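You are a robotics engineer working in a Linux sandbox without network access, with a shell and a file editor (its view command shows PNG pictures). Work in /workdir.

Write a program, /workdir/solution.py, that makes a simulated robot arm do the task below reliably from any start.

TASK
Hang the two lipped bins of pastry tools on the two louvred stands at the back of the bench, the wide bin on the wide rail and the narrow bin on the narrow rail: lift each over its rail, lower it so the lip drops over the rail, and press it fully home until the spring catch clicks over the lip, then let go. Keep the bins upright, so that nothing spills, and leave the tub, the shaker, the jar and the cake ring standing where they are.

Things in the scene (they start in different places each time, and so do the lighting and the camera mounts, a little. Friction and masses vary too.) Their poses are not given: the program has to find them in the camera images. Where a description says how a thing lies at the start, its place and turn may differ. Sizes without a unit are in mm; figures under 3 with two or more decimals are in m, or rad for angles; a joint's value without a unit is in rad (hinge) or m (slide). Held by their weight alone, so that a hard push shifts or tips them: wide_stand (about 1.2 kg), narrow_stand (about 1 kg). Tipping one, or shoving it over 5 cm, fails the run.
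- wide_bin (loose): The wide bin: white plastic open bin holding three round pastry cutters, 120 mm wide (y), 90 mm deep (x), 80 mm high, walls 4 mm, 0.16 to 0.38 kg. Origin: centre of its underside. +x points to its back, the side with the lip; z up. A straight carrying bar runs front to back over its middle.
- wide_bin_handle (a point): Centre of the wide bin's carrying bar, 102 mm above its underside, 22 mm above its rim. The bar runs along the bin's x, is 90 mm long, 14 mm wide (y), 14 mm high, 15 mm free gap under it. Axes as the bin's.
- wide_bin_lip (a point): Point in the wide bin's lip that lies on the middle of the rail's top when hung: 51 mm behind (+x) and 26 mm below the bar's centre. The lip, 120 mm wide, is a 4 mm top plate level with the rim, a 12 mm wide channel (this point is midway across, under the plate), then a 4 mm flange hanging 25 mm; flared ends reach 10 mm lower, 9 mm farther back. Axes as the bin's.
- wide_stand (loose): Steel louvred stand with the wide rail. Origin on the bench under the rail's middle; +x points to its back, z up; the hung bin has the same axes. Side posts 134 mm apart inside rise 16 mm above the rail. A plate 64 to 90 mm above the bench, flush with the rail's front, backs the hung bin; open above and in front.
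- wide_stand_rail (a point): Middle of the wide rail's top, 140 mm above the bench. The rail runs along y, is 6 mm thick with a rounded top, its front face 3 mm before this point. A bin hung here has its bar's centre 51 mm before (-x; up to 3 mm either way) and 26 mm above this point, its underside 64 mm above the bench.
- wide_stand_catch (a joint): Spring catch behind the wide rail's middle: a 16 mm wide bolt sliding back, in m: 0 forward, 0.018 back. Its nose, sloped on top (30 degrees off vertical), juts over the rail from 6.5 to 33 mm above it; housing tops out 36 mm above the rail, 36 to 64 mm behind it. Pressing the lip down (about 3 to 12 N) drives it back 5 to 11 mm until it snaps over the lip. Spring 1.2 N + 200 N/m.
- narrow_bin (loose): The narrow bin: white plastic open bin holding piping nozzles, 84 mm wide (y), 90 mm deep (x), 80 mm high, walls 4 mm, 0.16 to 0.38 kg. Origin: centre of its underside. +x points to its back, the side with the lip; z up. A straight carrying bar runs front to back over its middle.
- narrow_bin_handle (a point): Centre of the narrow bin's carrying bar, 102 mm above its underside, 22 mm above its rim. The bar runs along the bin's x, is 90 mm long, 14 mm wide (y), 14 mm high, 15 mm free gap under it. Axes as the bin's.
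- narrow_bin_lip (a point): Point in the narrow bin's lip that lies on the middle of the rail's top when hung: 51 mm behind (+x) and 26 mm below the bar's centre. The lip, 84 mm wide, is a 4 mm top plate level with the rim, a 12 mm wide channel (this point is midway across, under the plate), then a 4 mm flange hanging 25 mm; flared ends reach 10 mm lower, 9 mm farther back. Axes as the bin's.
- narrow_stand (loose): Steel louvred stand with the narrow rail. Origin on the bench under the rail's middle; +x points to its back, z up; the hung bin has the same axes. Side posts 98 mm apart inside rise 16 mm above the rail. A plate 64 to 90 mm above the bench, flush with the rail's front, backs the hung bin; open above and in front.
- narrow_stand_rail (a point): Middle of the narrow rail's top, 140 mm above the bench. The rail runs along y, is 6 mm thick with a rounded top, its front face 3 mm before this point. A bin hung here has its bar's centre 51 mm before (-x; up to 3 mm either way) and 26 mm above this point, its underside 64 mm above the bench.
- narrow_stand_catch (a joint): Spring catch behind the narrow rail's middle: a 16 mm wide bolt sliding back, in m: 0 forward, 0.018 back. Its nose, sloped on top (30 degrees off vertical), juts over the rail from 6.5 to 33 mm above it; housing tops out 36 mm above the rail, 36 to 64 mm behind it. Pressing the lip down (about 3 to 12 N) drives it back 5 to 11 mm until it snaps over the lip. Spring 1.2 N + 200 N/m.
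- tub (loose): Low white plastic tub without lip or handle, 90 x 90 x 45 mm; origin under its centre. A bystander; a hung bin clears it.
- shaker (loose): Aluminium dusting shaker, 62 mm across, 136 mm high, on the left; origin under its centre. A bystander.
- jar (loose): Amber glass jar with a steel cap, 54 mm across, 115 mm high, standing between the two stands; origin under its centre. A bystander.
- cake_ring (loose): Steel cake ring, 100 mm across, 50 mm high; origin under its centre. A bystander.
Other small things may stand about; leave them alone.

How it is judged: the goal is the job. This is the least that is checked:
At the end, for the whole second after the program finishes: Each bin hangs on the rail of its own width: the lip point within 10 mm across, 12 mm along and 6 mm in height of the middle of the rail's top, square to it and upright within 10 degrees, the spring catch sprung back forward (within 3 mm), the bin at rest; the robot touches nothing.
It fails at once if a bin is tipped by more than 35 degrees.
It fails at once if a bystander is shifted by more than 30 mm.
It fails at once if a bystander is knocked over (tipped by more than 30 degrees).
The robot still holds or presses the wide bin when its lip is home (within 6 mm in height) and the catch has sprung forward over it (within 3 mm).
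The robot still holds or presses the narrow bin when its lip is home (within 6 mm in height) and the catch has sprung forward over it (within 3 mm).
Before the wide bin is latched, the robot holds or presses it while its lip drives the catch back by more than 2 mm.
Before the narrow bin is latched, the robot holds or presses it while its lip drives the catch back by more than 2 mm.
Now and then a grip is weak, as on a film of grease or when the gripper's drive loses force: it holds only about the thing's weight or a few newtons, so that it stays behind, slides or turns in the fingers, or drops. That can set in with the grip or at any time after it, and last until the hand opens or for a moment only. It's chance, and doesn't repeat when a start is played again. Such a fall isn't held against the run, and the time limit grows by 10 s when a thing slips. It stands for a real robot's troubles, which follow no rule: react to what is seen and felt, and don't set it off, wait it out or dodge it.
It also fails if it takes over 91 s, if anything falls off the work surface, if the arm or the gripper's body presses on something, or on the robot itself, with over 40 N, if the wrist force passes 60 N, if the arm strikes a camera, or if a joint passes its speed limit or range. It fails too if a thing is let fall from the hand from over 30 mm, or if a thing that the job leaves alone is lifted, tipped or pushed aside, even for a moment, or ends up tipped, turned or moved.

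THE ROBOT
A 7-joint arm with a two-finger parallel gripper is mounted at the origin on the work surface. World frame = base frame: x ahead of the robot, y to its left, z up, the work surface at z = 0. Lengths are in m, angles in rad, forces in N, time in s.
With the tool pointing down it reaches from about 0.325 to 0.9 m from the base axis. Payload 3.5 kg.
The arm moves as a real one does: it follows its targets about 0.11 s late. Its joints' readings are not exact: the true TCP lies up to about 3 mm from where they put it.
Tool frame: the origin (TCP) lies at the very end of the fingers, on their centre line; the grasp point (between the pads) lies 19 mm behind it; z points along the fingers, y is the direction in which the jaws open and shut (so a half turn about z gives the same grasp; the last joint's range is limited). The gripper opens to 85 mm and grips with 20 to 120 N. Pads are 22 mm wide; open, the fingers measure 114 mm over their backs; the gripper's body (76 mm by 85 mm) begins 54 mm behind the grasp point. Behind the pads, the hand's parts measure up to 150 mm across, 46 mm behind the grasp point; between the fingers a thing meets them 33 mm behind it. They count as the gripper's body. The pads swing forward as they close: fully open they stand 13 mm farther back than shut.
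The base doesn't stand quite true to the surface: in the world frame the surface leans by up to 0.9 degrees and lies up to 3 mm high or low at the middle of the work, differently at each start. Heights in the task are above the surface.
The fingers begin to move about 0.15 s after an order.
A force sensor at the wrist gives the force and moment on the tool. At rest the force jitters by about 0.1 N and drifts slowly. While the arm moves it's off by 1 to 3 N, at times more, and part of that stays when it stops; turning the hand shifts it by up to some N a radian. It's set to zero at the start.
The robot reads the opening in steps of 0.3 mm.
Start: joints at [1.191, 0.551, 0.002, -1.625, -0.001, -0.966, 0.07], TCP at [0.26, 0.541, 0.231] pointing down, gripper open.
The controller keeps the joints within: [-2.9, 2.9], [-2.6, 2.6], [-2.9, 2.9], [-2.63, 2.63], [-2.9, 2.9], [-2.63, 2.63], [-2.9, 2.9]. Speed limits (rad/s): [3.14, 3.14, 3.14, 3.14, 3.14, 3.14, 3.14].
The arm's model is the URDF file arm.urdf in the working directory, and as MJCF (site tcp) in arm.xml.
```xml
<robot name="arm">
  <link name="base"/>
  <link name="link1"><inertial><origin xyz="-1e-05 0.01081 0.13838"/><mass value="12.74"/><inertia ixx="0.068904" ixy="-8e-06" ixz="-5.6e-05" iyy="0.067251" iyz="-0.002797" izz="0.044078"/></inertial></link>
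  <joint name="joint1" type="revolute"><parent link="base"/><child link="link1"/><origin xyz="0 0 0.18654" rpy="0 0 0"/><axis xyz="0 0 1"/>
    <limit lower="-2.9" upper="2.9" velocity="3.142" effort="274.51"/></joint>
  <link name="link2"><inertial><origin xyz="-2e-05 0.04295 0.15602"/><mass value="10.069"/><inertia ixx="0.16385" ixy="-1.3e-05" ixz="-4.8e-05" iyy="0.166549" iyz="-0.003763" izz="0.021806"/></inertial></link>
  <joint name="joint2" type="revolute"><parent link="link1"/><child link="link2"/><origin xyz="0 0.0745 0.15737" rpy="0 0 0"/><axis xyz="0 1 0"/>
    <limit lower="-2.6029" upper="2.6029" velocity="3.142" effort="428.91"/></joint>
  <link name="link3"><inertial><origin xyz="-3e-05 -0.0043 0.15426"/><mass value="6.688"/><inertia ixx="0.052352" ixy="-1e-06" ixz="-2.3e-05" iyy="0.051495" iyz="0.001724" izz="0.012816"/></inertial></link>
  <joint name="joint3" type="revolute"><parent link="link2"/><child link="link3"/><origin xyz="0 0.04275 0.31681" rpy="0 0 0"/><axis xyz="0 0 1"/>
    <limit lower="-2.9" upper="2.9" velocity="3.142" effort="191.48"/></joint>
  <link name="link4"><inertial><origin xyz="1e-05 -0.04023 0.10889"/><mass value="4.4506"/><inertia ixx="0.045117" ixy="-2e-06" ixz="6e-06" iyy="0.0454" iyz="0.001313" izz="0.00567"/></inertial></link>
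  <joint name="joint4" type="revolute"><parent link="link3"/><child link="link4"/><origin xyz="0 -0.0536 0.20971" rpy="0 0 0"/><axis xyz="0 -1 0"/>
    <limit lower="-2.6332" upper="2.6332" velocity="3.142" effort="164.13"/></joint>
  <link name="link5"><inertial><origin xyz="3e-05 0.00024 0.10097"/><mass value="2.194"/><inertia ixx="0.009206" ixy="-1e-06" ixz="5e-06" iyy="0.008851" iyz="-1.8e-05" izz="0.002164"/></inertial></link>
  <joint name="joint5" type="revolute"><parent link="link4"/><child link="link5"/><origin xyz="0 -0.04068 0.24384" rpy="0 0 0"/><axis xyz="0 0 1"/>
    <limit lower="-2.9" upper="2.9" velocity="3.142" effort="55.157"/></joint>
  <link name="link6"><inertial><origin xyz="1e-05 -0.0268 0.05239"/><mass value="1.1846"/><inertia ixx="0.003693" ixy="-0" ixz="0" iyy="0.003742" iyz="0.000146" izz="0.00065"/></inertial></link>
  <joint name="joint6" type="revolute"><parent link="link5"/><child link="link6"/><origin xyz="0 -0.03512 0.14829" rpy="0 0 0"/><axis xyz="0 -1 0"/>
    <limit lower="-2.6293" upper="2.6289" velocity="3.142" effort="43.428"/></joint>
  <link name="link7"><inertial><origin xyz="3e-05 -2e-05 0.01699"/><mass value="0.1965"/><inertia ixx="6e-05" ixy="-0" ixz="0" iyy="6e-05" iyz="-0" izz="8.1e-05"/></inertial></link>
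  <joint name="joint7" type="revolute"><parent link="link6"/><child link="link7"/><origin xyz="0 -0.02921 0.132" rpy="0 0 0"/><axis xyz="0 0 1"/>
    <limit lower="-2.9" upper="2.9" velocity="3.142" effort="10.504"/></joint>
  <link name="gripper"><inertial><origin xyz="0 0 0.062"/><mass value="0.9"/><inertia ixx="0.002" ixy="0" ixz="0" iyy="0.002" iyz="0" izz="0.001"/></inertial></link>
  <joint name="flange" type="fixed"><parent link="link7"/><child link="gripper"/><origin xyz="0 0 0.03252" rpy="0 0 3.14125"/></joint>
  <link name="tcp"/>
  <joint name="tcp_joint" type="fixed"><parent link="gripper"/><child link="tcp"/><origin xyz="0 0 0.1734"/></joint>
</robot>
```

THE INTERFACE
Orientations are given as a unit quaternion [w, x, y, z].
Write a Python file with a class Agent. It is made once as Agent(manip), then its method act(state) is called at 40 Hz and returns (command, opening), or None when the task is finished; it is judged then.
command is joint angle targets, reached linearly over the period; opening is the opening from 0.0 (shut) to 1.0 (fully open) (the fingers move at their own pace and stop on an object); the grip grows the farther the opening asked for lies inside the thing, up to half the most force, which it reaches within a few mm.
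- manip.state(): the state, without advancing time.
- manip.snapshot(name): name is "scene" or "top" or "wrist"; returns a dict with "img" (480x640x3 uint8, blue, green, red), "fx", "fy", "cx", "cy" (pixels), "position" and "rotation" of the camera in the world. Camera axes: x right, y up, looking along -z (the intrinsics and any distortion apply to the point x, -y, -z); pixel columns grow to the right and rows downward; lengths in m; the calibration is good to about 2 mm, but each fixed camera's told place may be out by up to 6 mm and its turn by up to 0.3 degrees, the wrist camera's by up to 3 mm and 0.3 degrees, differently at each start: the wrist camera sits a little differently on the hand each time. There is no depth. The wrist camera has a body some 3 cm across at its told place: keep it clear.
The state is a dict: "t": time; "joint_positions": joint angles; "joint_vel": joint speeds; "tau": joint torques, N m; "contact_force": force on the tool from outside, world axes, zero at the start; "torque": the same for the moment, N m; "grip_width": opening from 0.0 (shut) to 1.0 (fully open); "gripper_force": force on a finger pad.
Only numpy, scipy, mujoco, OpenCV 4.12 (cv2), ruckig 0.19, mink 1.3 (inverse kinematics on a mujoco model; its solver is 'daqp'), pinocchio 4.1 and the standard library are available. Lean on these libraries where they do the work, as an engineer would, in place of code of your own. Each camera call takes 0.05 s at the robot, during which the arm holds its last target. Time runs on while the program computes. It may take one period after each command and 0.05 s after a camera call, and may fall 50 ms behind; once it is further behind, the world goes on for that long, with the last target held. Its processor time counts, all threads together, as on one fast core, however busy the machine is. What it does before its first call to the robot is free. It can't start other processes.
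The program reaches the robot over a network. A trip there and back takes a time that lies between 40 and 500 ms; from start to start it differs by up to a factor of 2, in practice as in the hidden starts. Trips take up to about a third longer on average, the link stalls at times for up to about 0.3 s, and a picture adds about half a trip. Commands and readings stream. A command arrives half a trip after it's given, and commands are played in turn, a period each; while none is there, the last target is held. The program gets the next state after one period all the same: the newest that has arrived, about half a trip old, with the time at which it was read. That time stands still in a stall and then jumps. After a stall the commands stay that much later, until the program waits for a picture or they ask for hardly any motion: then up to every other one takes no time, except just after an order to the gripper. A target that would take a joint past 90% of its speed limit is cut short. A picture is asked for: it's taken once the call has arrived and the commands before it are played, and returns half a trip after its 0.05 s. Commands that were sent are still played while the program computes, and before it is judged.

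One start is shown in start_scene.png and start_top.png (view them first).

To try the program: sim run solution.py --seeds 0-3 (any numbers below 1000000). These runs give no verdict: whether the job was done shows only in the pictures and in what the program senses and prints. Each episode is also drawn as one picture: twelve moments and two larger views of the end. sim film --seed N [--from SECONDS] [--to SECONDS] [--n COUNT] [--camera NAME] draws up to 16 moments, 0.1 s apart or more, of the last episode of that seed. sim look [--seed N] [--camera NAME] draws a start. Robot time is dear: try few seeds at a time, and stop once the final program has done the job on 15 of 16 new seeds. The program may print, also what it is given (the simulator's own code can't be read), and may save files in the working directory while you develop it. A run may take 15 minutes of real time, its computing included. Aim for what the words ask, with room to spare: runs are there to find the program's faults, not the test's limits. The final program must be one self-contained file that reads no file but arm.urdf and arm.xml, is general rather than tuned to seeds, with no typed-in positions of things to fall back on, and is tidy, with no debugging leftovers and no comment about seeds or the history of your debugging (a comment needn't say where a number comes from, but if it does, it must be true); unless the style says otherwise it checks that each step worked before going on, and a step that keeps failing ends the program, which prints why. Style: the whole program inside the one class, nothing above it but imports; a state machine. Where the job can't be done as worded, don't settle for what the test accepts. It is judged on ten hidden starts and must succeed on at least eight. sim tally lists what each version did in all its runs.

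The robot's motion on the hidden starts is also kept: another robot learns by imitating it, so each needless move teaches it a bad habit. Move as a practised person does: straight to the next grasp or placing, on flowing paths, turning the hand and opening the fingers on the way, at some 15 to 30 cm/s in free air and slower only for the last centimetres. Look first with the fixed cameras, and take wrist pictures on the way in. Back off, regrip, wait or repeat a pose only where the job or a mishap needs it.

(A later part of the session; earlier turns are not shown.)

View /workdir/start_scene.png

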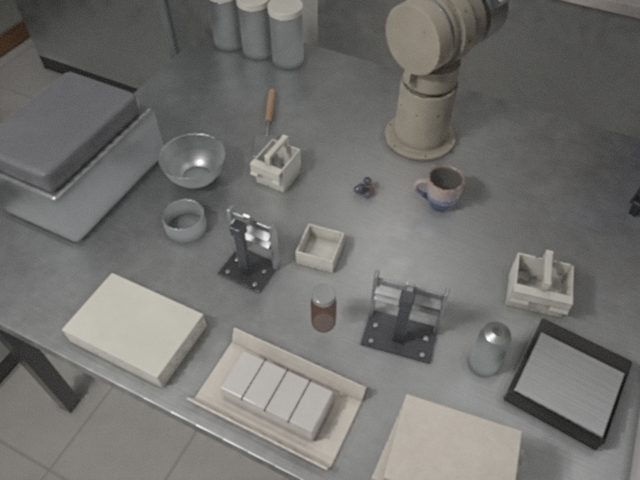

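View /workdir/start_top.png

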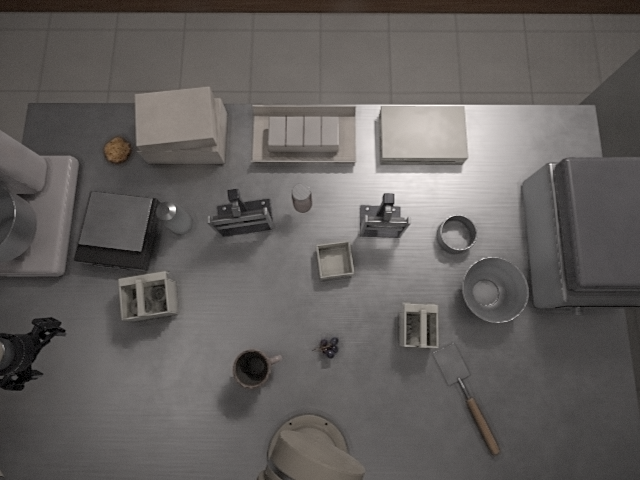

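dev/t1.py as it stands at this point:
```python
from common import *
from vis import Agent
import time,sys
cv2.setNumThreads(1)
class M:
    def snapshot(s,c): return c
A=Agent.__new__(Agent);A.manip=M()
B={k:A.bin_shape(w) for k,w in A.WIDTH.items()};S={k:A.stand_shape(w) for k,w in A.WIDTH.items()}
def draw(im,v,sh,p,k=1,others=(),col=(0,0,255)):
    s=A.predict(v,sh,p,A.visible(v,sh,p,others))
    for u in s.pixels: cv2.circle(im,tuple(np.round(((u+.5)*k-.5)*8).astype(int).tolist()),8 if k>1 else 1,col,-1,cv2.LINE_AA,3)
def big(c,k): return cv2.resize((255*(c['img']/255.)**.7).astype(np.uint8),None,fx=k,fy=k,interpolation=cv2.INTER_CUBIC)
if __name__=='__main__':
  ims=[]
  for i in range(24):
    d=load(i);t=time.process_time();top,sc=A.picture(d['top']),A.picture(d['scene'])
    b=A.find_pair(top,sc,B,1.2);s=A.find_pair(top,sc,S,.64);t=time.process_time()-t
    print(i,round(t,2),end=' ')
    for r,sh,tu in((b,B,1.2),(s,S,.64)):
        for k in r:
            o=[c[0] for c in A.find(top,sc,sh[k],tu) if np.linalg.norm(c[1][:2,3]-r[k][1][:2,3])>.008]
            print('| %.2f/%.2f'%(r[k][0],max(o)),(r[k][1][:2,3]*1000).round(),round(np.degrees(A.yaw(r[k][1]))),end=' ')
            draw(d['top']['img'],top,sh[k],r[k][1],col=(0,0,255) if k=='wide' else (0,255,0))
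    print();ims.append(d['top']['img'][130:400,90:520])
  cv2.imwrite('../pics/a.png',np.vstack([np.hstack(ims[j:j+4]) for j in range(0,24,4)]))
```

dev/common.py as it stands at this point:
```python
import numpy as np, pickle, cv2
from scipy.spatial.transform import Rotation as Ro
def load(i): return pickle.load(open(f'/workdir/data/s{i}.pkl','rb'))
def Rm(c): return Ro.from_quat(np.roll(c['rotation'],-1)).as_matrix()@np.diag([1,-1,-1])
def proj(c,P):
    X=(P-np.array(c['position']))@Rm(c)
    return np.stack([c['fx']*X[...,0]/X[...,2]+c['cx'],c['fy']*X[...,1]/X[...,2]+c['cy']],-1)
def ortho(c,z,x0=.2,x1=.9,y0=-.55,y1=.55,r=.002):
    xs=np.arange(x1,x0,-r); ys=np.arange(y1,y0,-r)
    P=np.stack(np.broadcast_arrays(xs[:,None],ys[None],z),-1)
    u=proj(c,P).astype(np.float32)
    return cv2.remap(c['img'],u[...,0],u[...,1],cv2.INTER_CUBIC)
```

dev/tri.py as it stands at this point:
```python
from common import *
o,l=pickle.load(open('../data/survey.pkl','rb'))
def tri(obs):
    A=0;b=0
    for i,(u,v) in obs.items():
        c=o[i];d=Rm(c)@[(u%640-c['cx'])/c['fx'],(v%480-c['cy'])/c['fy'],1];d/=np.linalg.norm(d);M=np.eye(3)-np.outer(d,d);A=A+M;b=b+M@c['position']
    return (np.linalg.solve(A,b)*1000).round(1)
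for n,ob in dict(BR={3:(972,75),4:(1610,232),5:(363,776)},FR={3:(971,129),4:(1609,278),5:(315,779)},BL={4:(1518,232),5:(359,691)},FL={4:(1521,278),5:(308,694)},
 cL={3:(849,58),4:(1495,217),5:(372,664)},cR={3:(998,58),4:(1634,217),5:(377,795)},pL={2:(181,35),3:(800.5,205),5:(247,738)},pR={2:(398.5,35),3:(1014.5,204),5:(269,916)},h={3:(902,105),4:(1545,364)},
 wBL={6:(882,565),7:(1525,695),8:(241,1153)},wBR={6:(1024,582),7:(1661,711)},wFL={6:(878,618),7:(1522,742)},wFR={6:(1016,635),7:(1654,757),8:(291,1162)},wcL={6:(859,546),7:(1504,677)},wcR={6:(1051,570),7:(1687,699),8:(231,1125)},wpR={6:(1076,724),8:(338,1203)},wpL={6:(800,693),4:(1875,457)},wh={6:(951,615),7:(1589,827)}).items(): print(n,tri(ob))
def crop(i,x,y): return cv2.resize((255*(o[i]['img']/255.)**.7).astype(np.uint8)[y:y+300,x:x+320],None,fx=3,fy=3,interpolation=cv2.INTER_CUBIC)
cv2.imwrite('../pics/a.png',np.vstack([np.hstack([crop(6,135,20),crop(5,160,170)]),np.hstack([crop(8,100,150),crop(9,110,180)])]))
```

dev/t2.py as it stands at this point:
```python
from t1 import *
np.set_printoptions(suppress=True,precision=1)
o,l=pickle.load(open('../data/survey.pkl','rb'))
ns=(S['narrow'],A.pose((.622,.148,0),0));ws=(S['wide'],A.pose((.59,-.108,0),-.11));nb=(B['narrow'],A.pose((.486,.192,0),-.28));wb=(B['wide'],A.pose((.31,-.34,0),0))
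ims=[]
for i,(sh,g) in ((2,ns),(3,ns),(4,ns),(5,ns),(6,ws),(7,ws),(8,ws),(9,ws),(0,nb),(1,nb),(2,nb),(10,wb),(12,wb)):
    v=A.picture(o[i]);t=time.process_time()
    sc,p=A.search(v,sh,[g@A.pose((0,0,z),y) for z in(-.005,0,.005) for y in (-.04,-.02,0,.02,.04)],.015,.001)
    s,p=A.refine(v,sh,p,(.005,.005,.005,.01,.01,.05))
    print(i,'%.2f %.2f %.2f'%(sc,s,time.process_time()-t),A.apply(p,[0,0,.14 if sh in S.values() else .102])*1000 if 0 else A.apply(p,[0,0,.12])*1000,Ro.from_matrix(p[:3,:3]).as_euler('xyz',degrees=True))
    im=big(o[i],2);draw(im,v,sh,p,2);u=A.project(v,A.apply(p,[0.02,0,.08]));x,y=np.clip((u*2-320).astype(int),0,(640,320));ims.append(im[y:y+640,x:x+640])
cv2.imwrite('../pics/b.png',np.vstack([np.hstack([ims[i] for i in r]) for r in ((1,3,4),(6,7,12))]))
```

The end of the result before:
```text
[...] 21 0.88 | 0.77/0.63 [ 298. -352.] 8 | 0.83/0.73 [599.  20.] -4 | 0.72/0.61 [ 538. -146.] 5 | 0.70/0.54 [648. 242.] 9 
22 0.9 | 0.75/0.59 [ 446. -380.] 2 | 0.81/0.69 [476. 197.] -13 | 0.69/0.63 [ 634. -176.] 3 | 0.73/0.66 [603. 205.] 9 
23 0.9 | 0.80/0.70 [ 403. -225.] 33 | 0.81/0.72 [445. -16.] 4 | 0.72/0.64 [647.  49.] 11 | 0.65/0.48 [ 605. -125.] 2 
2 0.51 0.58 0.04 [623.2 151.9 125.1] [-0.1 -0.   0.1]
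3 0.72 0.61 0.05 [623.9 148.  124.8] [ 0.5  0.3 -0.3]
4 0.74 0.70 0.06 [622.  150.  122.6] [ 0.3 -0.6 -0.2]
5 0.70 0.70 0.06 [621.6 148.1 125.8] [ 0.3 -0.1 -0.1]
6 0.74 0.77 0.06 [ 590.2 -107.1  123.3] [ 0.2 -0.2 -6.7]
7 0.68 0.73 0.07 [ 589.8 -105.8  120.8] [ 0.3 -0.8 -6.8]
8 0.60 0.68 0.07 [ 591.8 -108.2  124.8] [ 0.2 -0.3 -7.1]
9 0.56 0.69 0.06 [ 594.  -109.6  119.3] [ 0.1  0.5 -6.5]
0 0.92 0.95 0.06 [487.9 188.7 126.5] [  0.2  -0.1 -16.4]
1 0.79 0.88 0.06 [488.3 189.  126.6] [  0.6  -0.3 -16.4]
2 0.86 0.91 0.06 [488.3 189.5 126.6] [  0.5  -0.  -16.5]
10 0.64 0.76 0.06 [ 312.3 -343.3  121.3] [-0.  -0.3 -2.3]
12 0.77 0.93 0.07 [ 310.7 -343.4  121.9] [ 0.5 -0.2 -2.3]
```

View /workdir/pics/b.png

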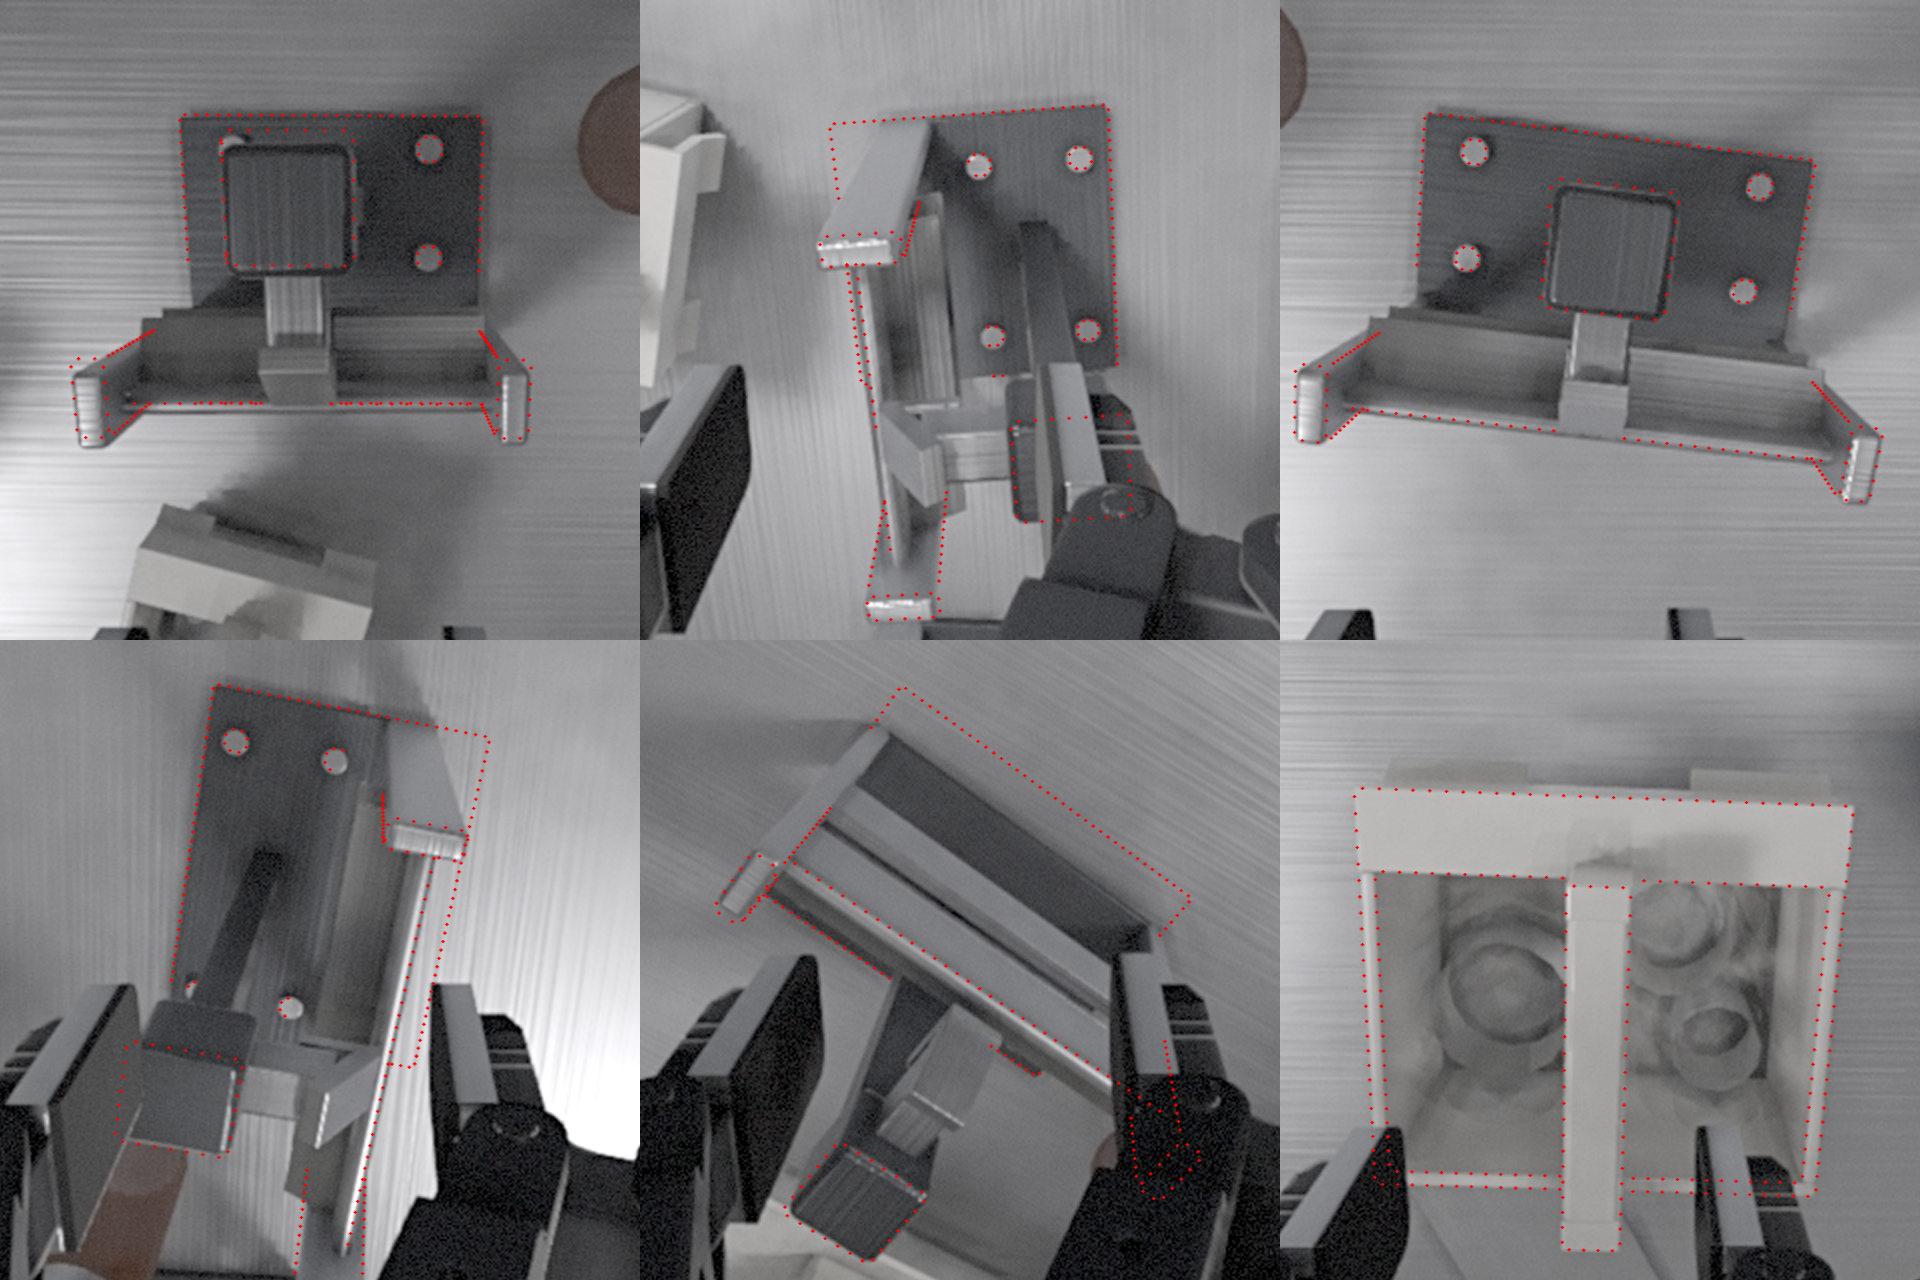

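```bash
cd /workdir/dev; export OMP_NUM_THREADS=1 OPENBLAS_NUM_THREADS=1
cat > t3.py <<'E'
from t1 import *
from scipy.optimize import least_squares
from types import SimpleNamespace as NS
np.set_printoptions(suppress=True,precision=2)
o,l=pickle.load(open('../data/survey.pkl','rb'))
P0=dict(b0=-8,b1=80,bw=8,bz=8,p0=-8,p1=10,pt=8,pz=155,h0=36.5,h1=63.5,hw=14,k0=28,k1=68,ky=12,kz=11,kr=5,r=-3,nt=2,n1=17.3,n2=22.5)
def shp(w,d):
    d=NS(**d);i=500*w+7;ou=i+d.pt
    e=A.outline(d.b0,d.b1,-i-d.bw,i+d.bw,d.bz,-1)+A.outline(d.h0,d.h1,-d.hw,d.hw,174)+[((d.r,-i,137),(d.r,i,137),0),((d.nt,-8,146.5),(d.nt,8,146.5),0),((d.n1,-8,173),(d.n1,8,173),0),((d.n2,-8,170),(d.n2,8,170),0)]
    n=[16]*4+[6]*4+[24,4,4,4]
    bx=[(d.b0,d.b1,-i-d.bw,i+d.bw,0,d.bz),(d.h0,d.h1,-d.hw,d.hw,142,174),(44,56,-10,10,8,142),(-2.5,3,-i,i,64,137),(3,24,-i,i,55,100),(23,36,-8,8,146,165)]
    for s in(-1,1):
        y0,y1=sorted((s*i,s*ou));e+=A.outline(d.p0,d.p1,y0,y1,d.pz);n+=[5,2,5,2];bx.append((d.p0,d.p1,y0,y1,8,d.pz))
        e+=[((x,s*y,60),(x,s*y,152),0) for x in(d.p0,d.p1) for y in (i,ou)];n+=[8]*4
        for x in(d.k0,d.k1):
            b=[(x+d.kr*np.cos(a),s*(i-d.ky)+d.kr*np.sin(a),d.kz) for a in np.linspace(0,2*np.pi,9)];e+=[(a,c,1) for a,c in zip(b,b[1:])];n+=[1]*8
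    pts=[];T=[];sh=[]
    for (a,b,s),k in zip(e,n):
        sp=np.subtract(b,a)
        for j in range(k): pts.append(a+sp*(j+.5)/k);T.append(sp/np.linalg.norm(sp));sh.append(s)
    return NS(edges=NS(points=np.array(pts)/1e3,tangents=np.array(T),shades=np.array(sh)),boxes=np.reshape(bx,(-1,3,2))/1e3)
def T(x):
    p=A.pose(x[:3]/1e3);p[:3,:3]=Ro.from_rotvec(x[3:],degrees=True).as_matrix();return p
x0=np.r_[list(P0.values()),621.7,148,5.5,.3,0,0,589.8,-106.5,3.5,.3,0,-6.7,np.zeros(6)];K=len(P0)
V={i:A.picture(o[i]) for i in range(2,10)}
cam=np.eye(4);cam[:3,3]=[.0755,.016,-.1426];cam[:3,:3]=[[0,-.957,-.29],[1,0,0],[0,-.29,.957]]
def un(x):
    d=dict(zip(P0,x));s=[shp(.084,d),shp(.12,d)]
    for i,v in V.items():
        j=int(i>5);w=NS(**vars(v));w.pose=v.pose@T(x[-6:]);yield i,w,s[j],T(x[K+6*j:K+6*j+6]),[(A.hand_shape(.55),v.pose@np.linalg.inv(cam))]
x=x0.copy()
for win in(4,3,3,2,2,1.5,1.5):
    ob=[]
    for i,v,s,p,ot in un(x):
        m=A.visible(v,s,p,ot);se=A.predict(v,s,p,m);of=np.arange(-win-1,win+1.1,.2)
        st=cv2.blur(A.contrast(v.gradient,se,se.pixels[:,None]+of[:,None]*se.normals[:,None]),(7,1));mi=st[:,1:-1]
        pk=np.clip(mi*((mi>=st[:,:-2])&(mi>st[:,2:])),0,.1)*np.exp(-.5*(of[1:-1]/win)**2)
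        ob.append((m,se.pixels+of[1:-1][pk.argmax(1)][:,None]*se.normals,se.normals,np.minimum(pk.max(1)/.03,1)))
    f=lambda x:np.concatenate([((A.project(v,A.apply(p,s.edges.points[m]))-u)*n).sum(1)*w for (i,v,s,p,_),(m,u,n,w) in zip(un(x),ob)]+[(x-x0)*.3,[5*(x[8]+x[9]-100)]])
    r=least_squares(f,x,loss='cauchy',f_scale=win/3,max_nfev=8);x=r.x
print({k:round(float(v),1) for k,v in zip(P0,x)},x[K:].reshape(3,6),np.median(abs(r.fun)))
ims=[]
for i,v,s,p,ot in un(x):
    im=big(o[i],2);draw(im,v,s,p,2,ot);u=A.project(v,A.apply(p,[0.02,0,.08]));a,b=np.clip((u*2-320).astype(int),0,(640,320));ims.append(im[b:b+640,a:a+640])
cv2.imwrite('../pics/b.png',np.vstack([np.hstack([ims[i] for i in r]) for r in ((0,1,3),(4,6,7))]))
E
python t3.py
```

View /workdir/pics/b.png

```text
{'b0': -8.2, 'b1': 82.4, 'bw': 8.1, 'bz': 2.8, 'p0': -7.2, 'p1': 11.0, 'pt': 7.4, 'pz': 156.0, 'h0': 36.5, 'h1': 63.5, 'hw': 13.4, 'k0': 29.9, 'k1': 69.9, 'ky': 12.1, 'kz': 9.6, 'kr': 5.6, 'r': -1.4, 'nt': 1.6, 'n1': 15.6, 'n2': 23.4} [[ 621.48  147.75    6.12    0.19    0.03    0.73]
 [ 588.88 -107.47    3.79    0.1     0.17   -6.17]
 [  -1.78   -0.35    0.85    0.05    0.53   -0.54]] 0.250975706296901
```

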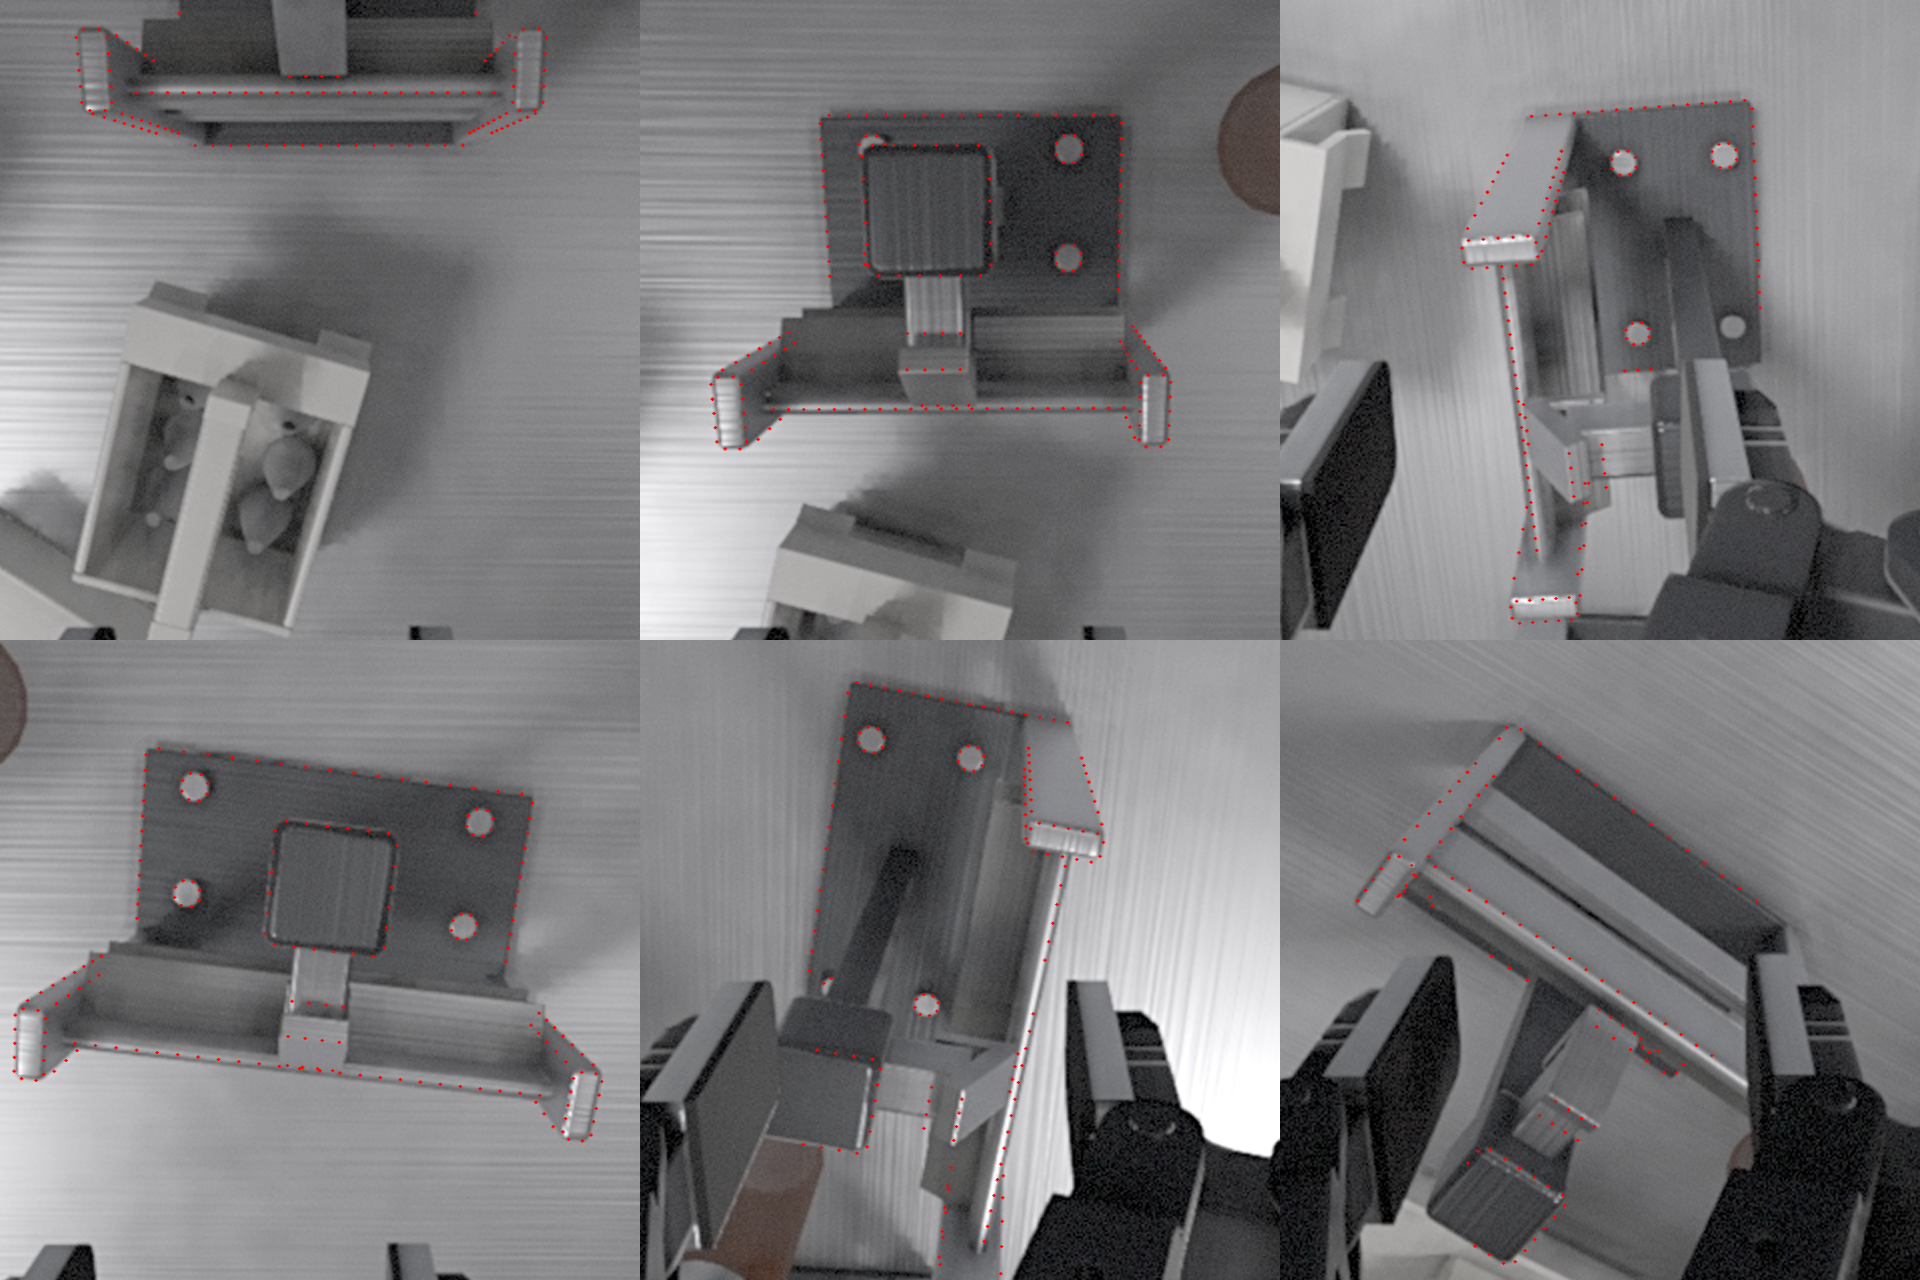

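```bash
cd /workdir/dev; python -c "
from common import *
import mujoco
np.set_printoptions(suppress=True,precision=2,linewidth=160)
m=mujoco.MjModel.from_xml_path('../arm.xml');d=mujoco.MjData(m)
def fk(q):
    d.qpos[:]=q;mujoco.mj_kinematics(m,d);return d.site_xpos[0]*1000
o,l=pickle.load(open('../data/survey.pkl','rb'))
for s,q in l[:230:4]: print(round(s['t'],3),fk(q),fk(s['joint_positions'])-fk(q),s['contact_force'],s['torque'],round(s['grip_width'],3))
"
```

```text
0.0 [258.39 540.5  225.79] [-0.    0.01 -0.  ] [0. 0. 0.] [-0. -0. -0.] 0.998
0.075 [258.87 539.54 225.93] [-0.65  1.01 -0.21] [-0.02  0.04 -0.08] [0.   0.01 0.  ] 0.998
0.167 [260.98 535.36 226.5 ] [-2.26  5.97 -1.75] [0.3  1.29 1.12] [ 0.06 -0.01 -0.  ] 0.998
0.267 [265.51 526.38 227.74] [-7.65 12.61 -5.51] [-0.37 -0.05 -0.85] [ 0.    0.03 -0.  ] 0.922
0.367 [272.84 511.85 229.75] [-13.39  24.41  -6.02] [-1.02  2.11  0.65] [ 0.05  0.04 -0.  ] 0.763
0.475 [282.99 491.71 232.52] [-19.97  39.3   -6.01] [0.37 0.47 0.05] [ 0.06  0.01 -0.  ] 0.575
0.55 [295.7  466.51 236.  ] [-30.03  58.35  -8.61] [-1.25  1.91 -1.97] [0.08 0.08 0.  ] 0.551
0.675 [310.47 437.22 240.04] [-34.16  67.06  -9.64] [-2.74  1.39  0.64] [0.05 0.04 0.  ] 0.551
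0.758 [326.63 405.18 244.46] [-41.05  81.1  -11.21] [-3.74 -1.51  1.91] [ 0.04  0.03 -0.  ] 0.551
0.858 [343.4  371.91 249.05] [-44.43  88.22 -11.82] [ 0.76 -1.81 -0.3 ] [ 0.03  0.03 -0.  ] 0.551
0.958 [359.97 339.05 253.58] [-45.67  91.09 -11.82] [-2.1  -1.57 -0.63] [ 0.02  0.02 -0.01] 0.551
1.075 [375.52 308.21 257.83] [-41.97  84.02 -10.43] [0.12 2.53 0.51] [0.   0.01 0.  ] 0.551
1.158 [389.34 280.81 261.61] [-41.73  83.65 -10.15] [ 1.28  0.58 -0.22] [-0.02  0.   -0.  ] 0.551
1.275 [400.82 258.05 264.75] [-33.96  68.86  -7.87] [-0.93 -0.49 -0.27] [-0.04 -0.01 -0.01] 0.551
1.367 [409.57 240.68 267.15] [-28.79  59.06  -6.41] [ 0.36  2.52 -1.42] [-0.05 -0.01 -0.01] 0.551
1.458 [415.48 228.97 268.76] [-22.6   46.58  -4.7 ] [ 0.57 -1.15 -1.13] [-0.07 -0.02 -0.01] 0.551
1.575 [418.72 222.53 269.65] [-13.45  28.19  -2.25] [-0.23 -0.44 -0.26] [-0.06 -0.02  0.  ] 0.551
1.65 [419.89 220.22 269.97] [-8.64 18.51 -0.98] [ 0.94 -0.1   1.6 ] [-0.06 -0.02 -0.01] 0.551
1.758 [420. 220. 270.] [-3.34  6.8   0.21] [ 0.34 -0.47 -0.75] [-0.07 -0.01  0.  ] 0.551
1.85 [420. 220. 270.] [-1.31  1.68  0.19] [ 0.96 -0.97 -0.57] [-0.05 -0.01 -0.  ] 0.551
1.958 [420. 220. 270.] [-0.22  0.11  0.56] [ 0.75 -0.8  -0.15] [-0.03 -0.01 -0.01] 0.551
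2.3 [420.03 219.98 269.96] [-0.19  0.24  0.1 ] [ 0.28 -0.15 -0.21] [-0.02  0.   -0.01] 0.551
2.4 [422.57 218.5  265.72] [-2.66  1.62  4.3 ] [ 0.34 -0.25 -0.3 ] [-0.01  0.   -0.  ] 0.551
2.508 [431.55 213.26 250.74] [-11.54   6.67  19.16] [-0.09 -0.42 -0.29] [-0.01  0.   -0.01] 0.551
2.592 [446.   204.84 226.67] [-23.5   14.81  41.41] [-0.98 -0.3   1.13] [ 0.01  0.05 -0.01] 0.551
2.7 [461.69 195.68 200.52] [-30.33  19.87  54.76] [-0.44  1.06  0.07] [ 0.01  0.05 -0.  ] 0.551
2.8 [473.79 188.62 180.35] [-29.55  18.89  51.96] [ 1.78 -0.02 -1.61] [-0. -0. -0.] 0.551
2.9 [479.38 185.36 171.04] [-22.63  13.28  36.6 ] [ 0.48 -1.64  0.48] [-0.02  0.04 -0.  ] 0.551
3.0 [480. 185. 170.] [-11.25   5.34  15.11] [-0.54 -3.47 -0.25] [-0.06 -0.02 -0.01] 0.551
3.1 [480. 185. 170.] [-4.3  -0.07  0.37] [ 1.76  0.2  -0.94] [-0.05 -0.04 -0.  ] 0.551
3.2 [480. 185. 170.] [-1.45 -0.65 -1.97] [ 0.23 -1.15 -0.59] [-0.04 -0.01 -0.01] 0.551
3.55 [480.02 184.98 170.04] [0.33 0.42 0.94] [ 0.38 -0.65 -0.19] [-0.02  0.01 -0.  ] 0.551
3.642 [481.71 183.5  174.28] [-1.39  1.91 -3.36] [ 0.09 -0.57 -0.33] [-0.02  0.   -0.  ] 0.551
3.742 [487.7  178.26 189.26] [ -7.47   7.12 -18.61] [ 0.14 -0.64 -0.33] [-0.02  0.   -0.  ] 0.551
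3.842 [497.33 169.84 213.33] [-17.22  14.67 -40.82] [ 0.5   0.28 -0.83] [ 0.02  0.04 -0.01] 0.551
3.933 [507.79 160.68 239.48] [-24.08  19.86 -57.23] [-1.05  0.63 -2.7 ] [ 0.01  0.05 -0.01] 0.551
4.05 [515.86 153.62 259.65] [-21.35  18.35 -51.94] [ 0.44 -0.7   0.25] [-0.01  0.03 -0.  ] 0.551
4.125 [519.58 150.36 268.96] [-16.61  15.45 -42.04] [ 0.58 -2.77 -0.59] [-0.03 -0.02 -0.01] 0.551
4.242 [520. 150. 270.] [ -5.93   6.57 -16.47] [ 1.29 -1.83  1.86] [-0.06 -0.02  0.  ] 0.551
4.342 [520. 150. 270.] [-0.03  2.04 -2.7 ] [ 0.41 -1.16  0.49] [-0.04 -0.03 -0.  ] 0.551
4.45 [520. 150. 270.] [0.12 0.31 0.03] [ 0.78 -0.04 -0.42] [-0.02 -0.   -0.01] 0.551
4.742 [520.03 150.   269.99] [-0.44  0.14 -0.33] [ 0.34 -0.51  0.08] [-0.02  0.   -0.01] 0.551
4.842 [523.42 149.57 269.14] [-3.66  0.55  0.62] [ 0.33 -0.34 -0.02] [-0.02 -0.   -0.  ] 0.551
4.933 [535.4  148.07 266.15] [-15.48   1.97   3.7 ] [ 0.41 -0.1  -0.05] [-0.02  0.    0.  ] 0.551
5.017 [554.66 145.67 261.33] [-33.3    4.32   8.65] [-0.11 -0.83 -0.11] [-0.01  0.07  0.  ] 0.551
5.142 [575.59 143.05 256.1 ] [-43.32   5.88  11.89] [-3.07 -1.22 -2.32] [-0.02  0.1  -0.01] 0.551
5.233 [591.72 141.04 252.07] [-43.62   6.01  11.67] [ 0.38 -1.88 -0.12] [-0.01  0.04 -0.01] 0.551
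5.35 [599.17 140.1  250.21] [-27.18   3.67   6.02] [ 0.95 -0.49  0.93] [-0.01 -0.03 -0.01] 0.551
5.45 [600. 140. 250.] [-10.98   1.19   0.29] [ 0.67 -0.74  0.13] [-0.03 -0.07  0.  ] 0.551
5.542 [600. 140. 250.] [-2.57 -0.21 -2.86] [ 1.23 -0.43  0.13] [-0.04 -0.08 -0.01] 0.551
5.65 [600. 140. 250.] [-0.7  -0.14 -1.91] [-0.1  -0.39  0.35] [-0.03 -0.   -0.01] 0.551
5.967 [600.05 140.   250.  ] [-0.18 -0.23  0.44] [ 0.49 -0.53 -0.03] [-0.02 -0.   -0.01] 0.551
6.05 [605.13 140.   249.57] [-5.19 -0.1   0.96] [ 0.35 -0.36 -0.  ] [-0.01  0.   -0.  ] 0.551
6.167 [623.11 140.   248.07] [-23.     0.03   2.58] [-0.32 -0.51 -0.03] [-0.02  0.02  0.  ] 0.551
6.25 [651.99 140.   245.67] [-48.92   0.76   5.55] [-1.93 -0.9   0.31] [-0.01  0.11  0.  ] 0.551
6.367 [683.38 140.   243.05] [-62.11   1.51   7.4 ] [-0.09 -1.02  0.19] [-0.   -0.04 -0.  ] 0.551
6.467 [707.58 140.   241.04] [-63.74   1.61   6.91] [-2.16 -1.38  0.08] [-0.01  0.08  0.  ] 0.551
6.567 [718.75 140.   240.1 ] [-43.84   1.59   4.15] [-1.21 -2.43 -0.33] [-0.01 -0.04 -0.01] 0.551
```

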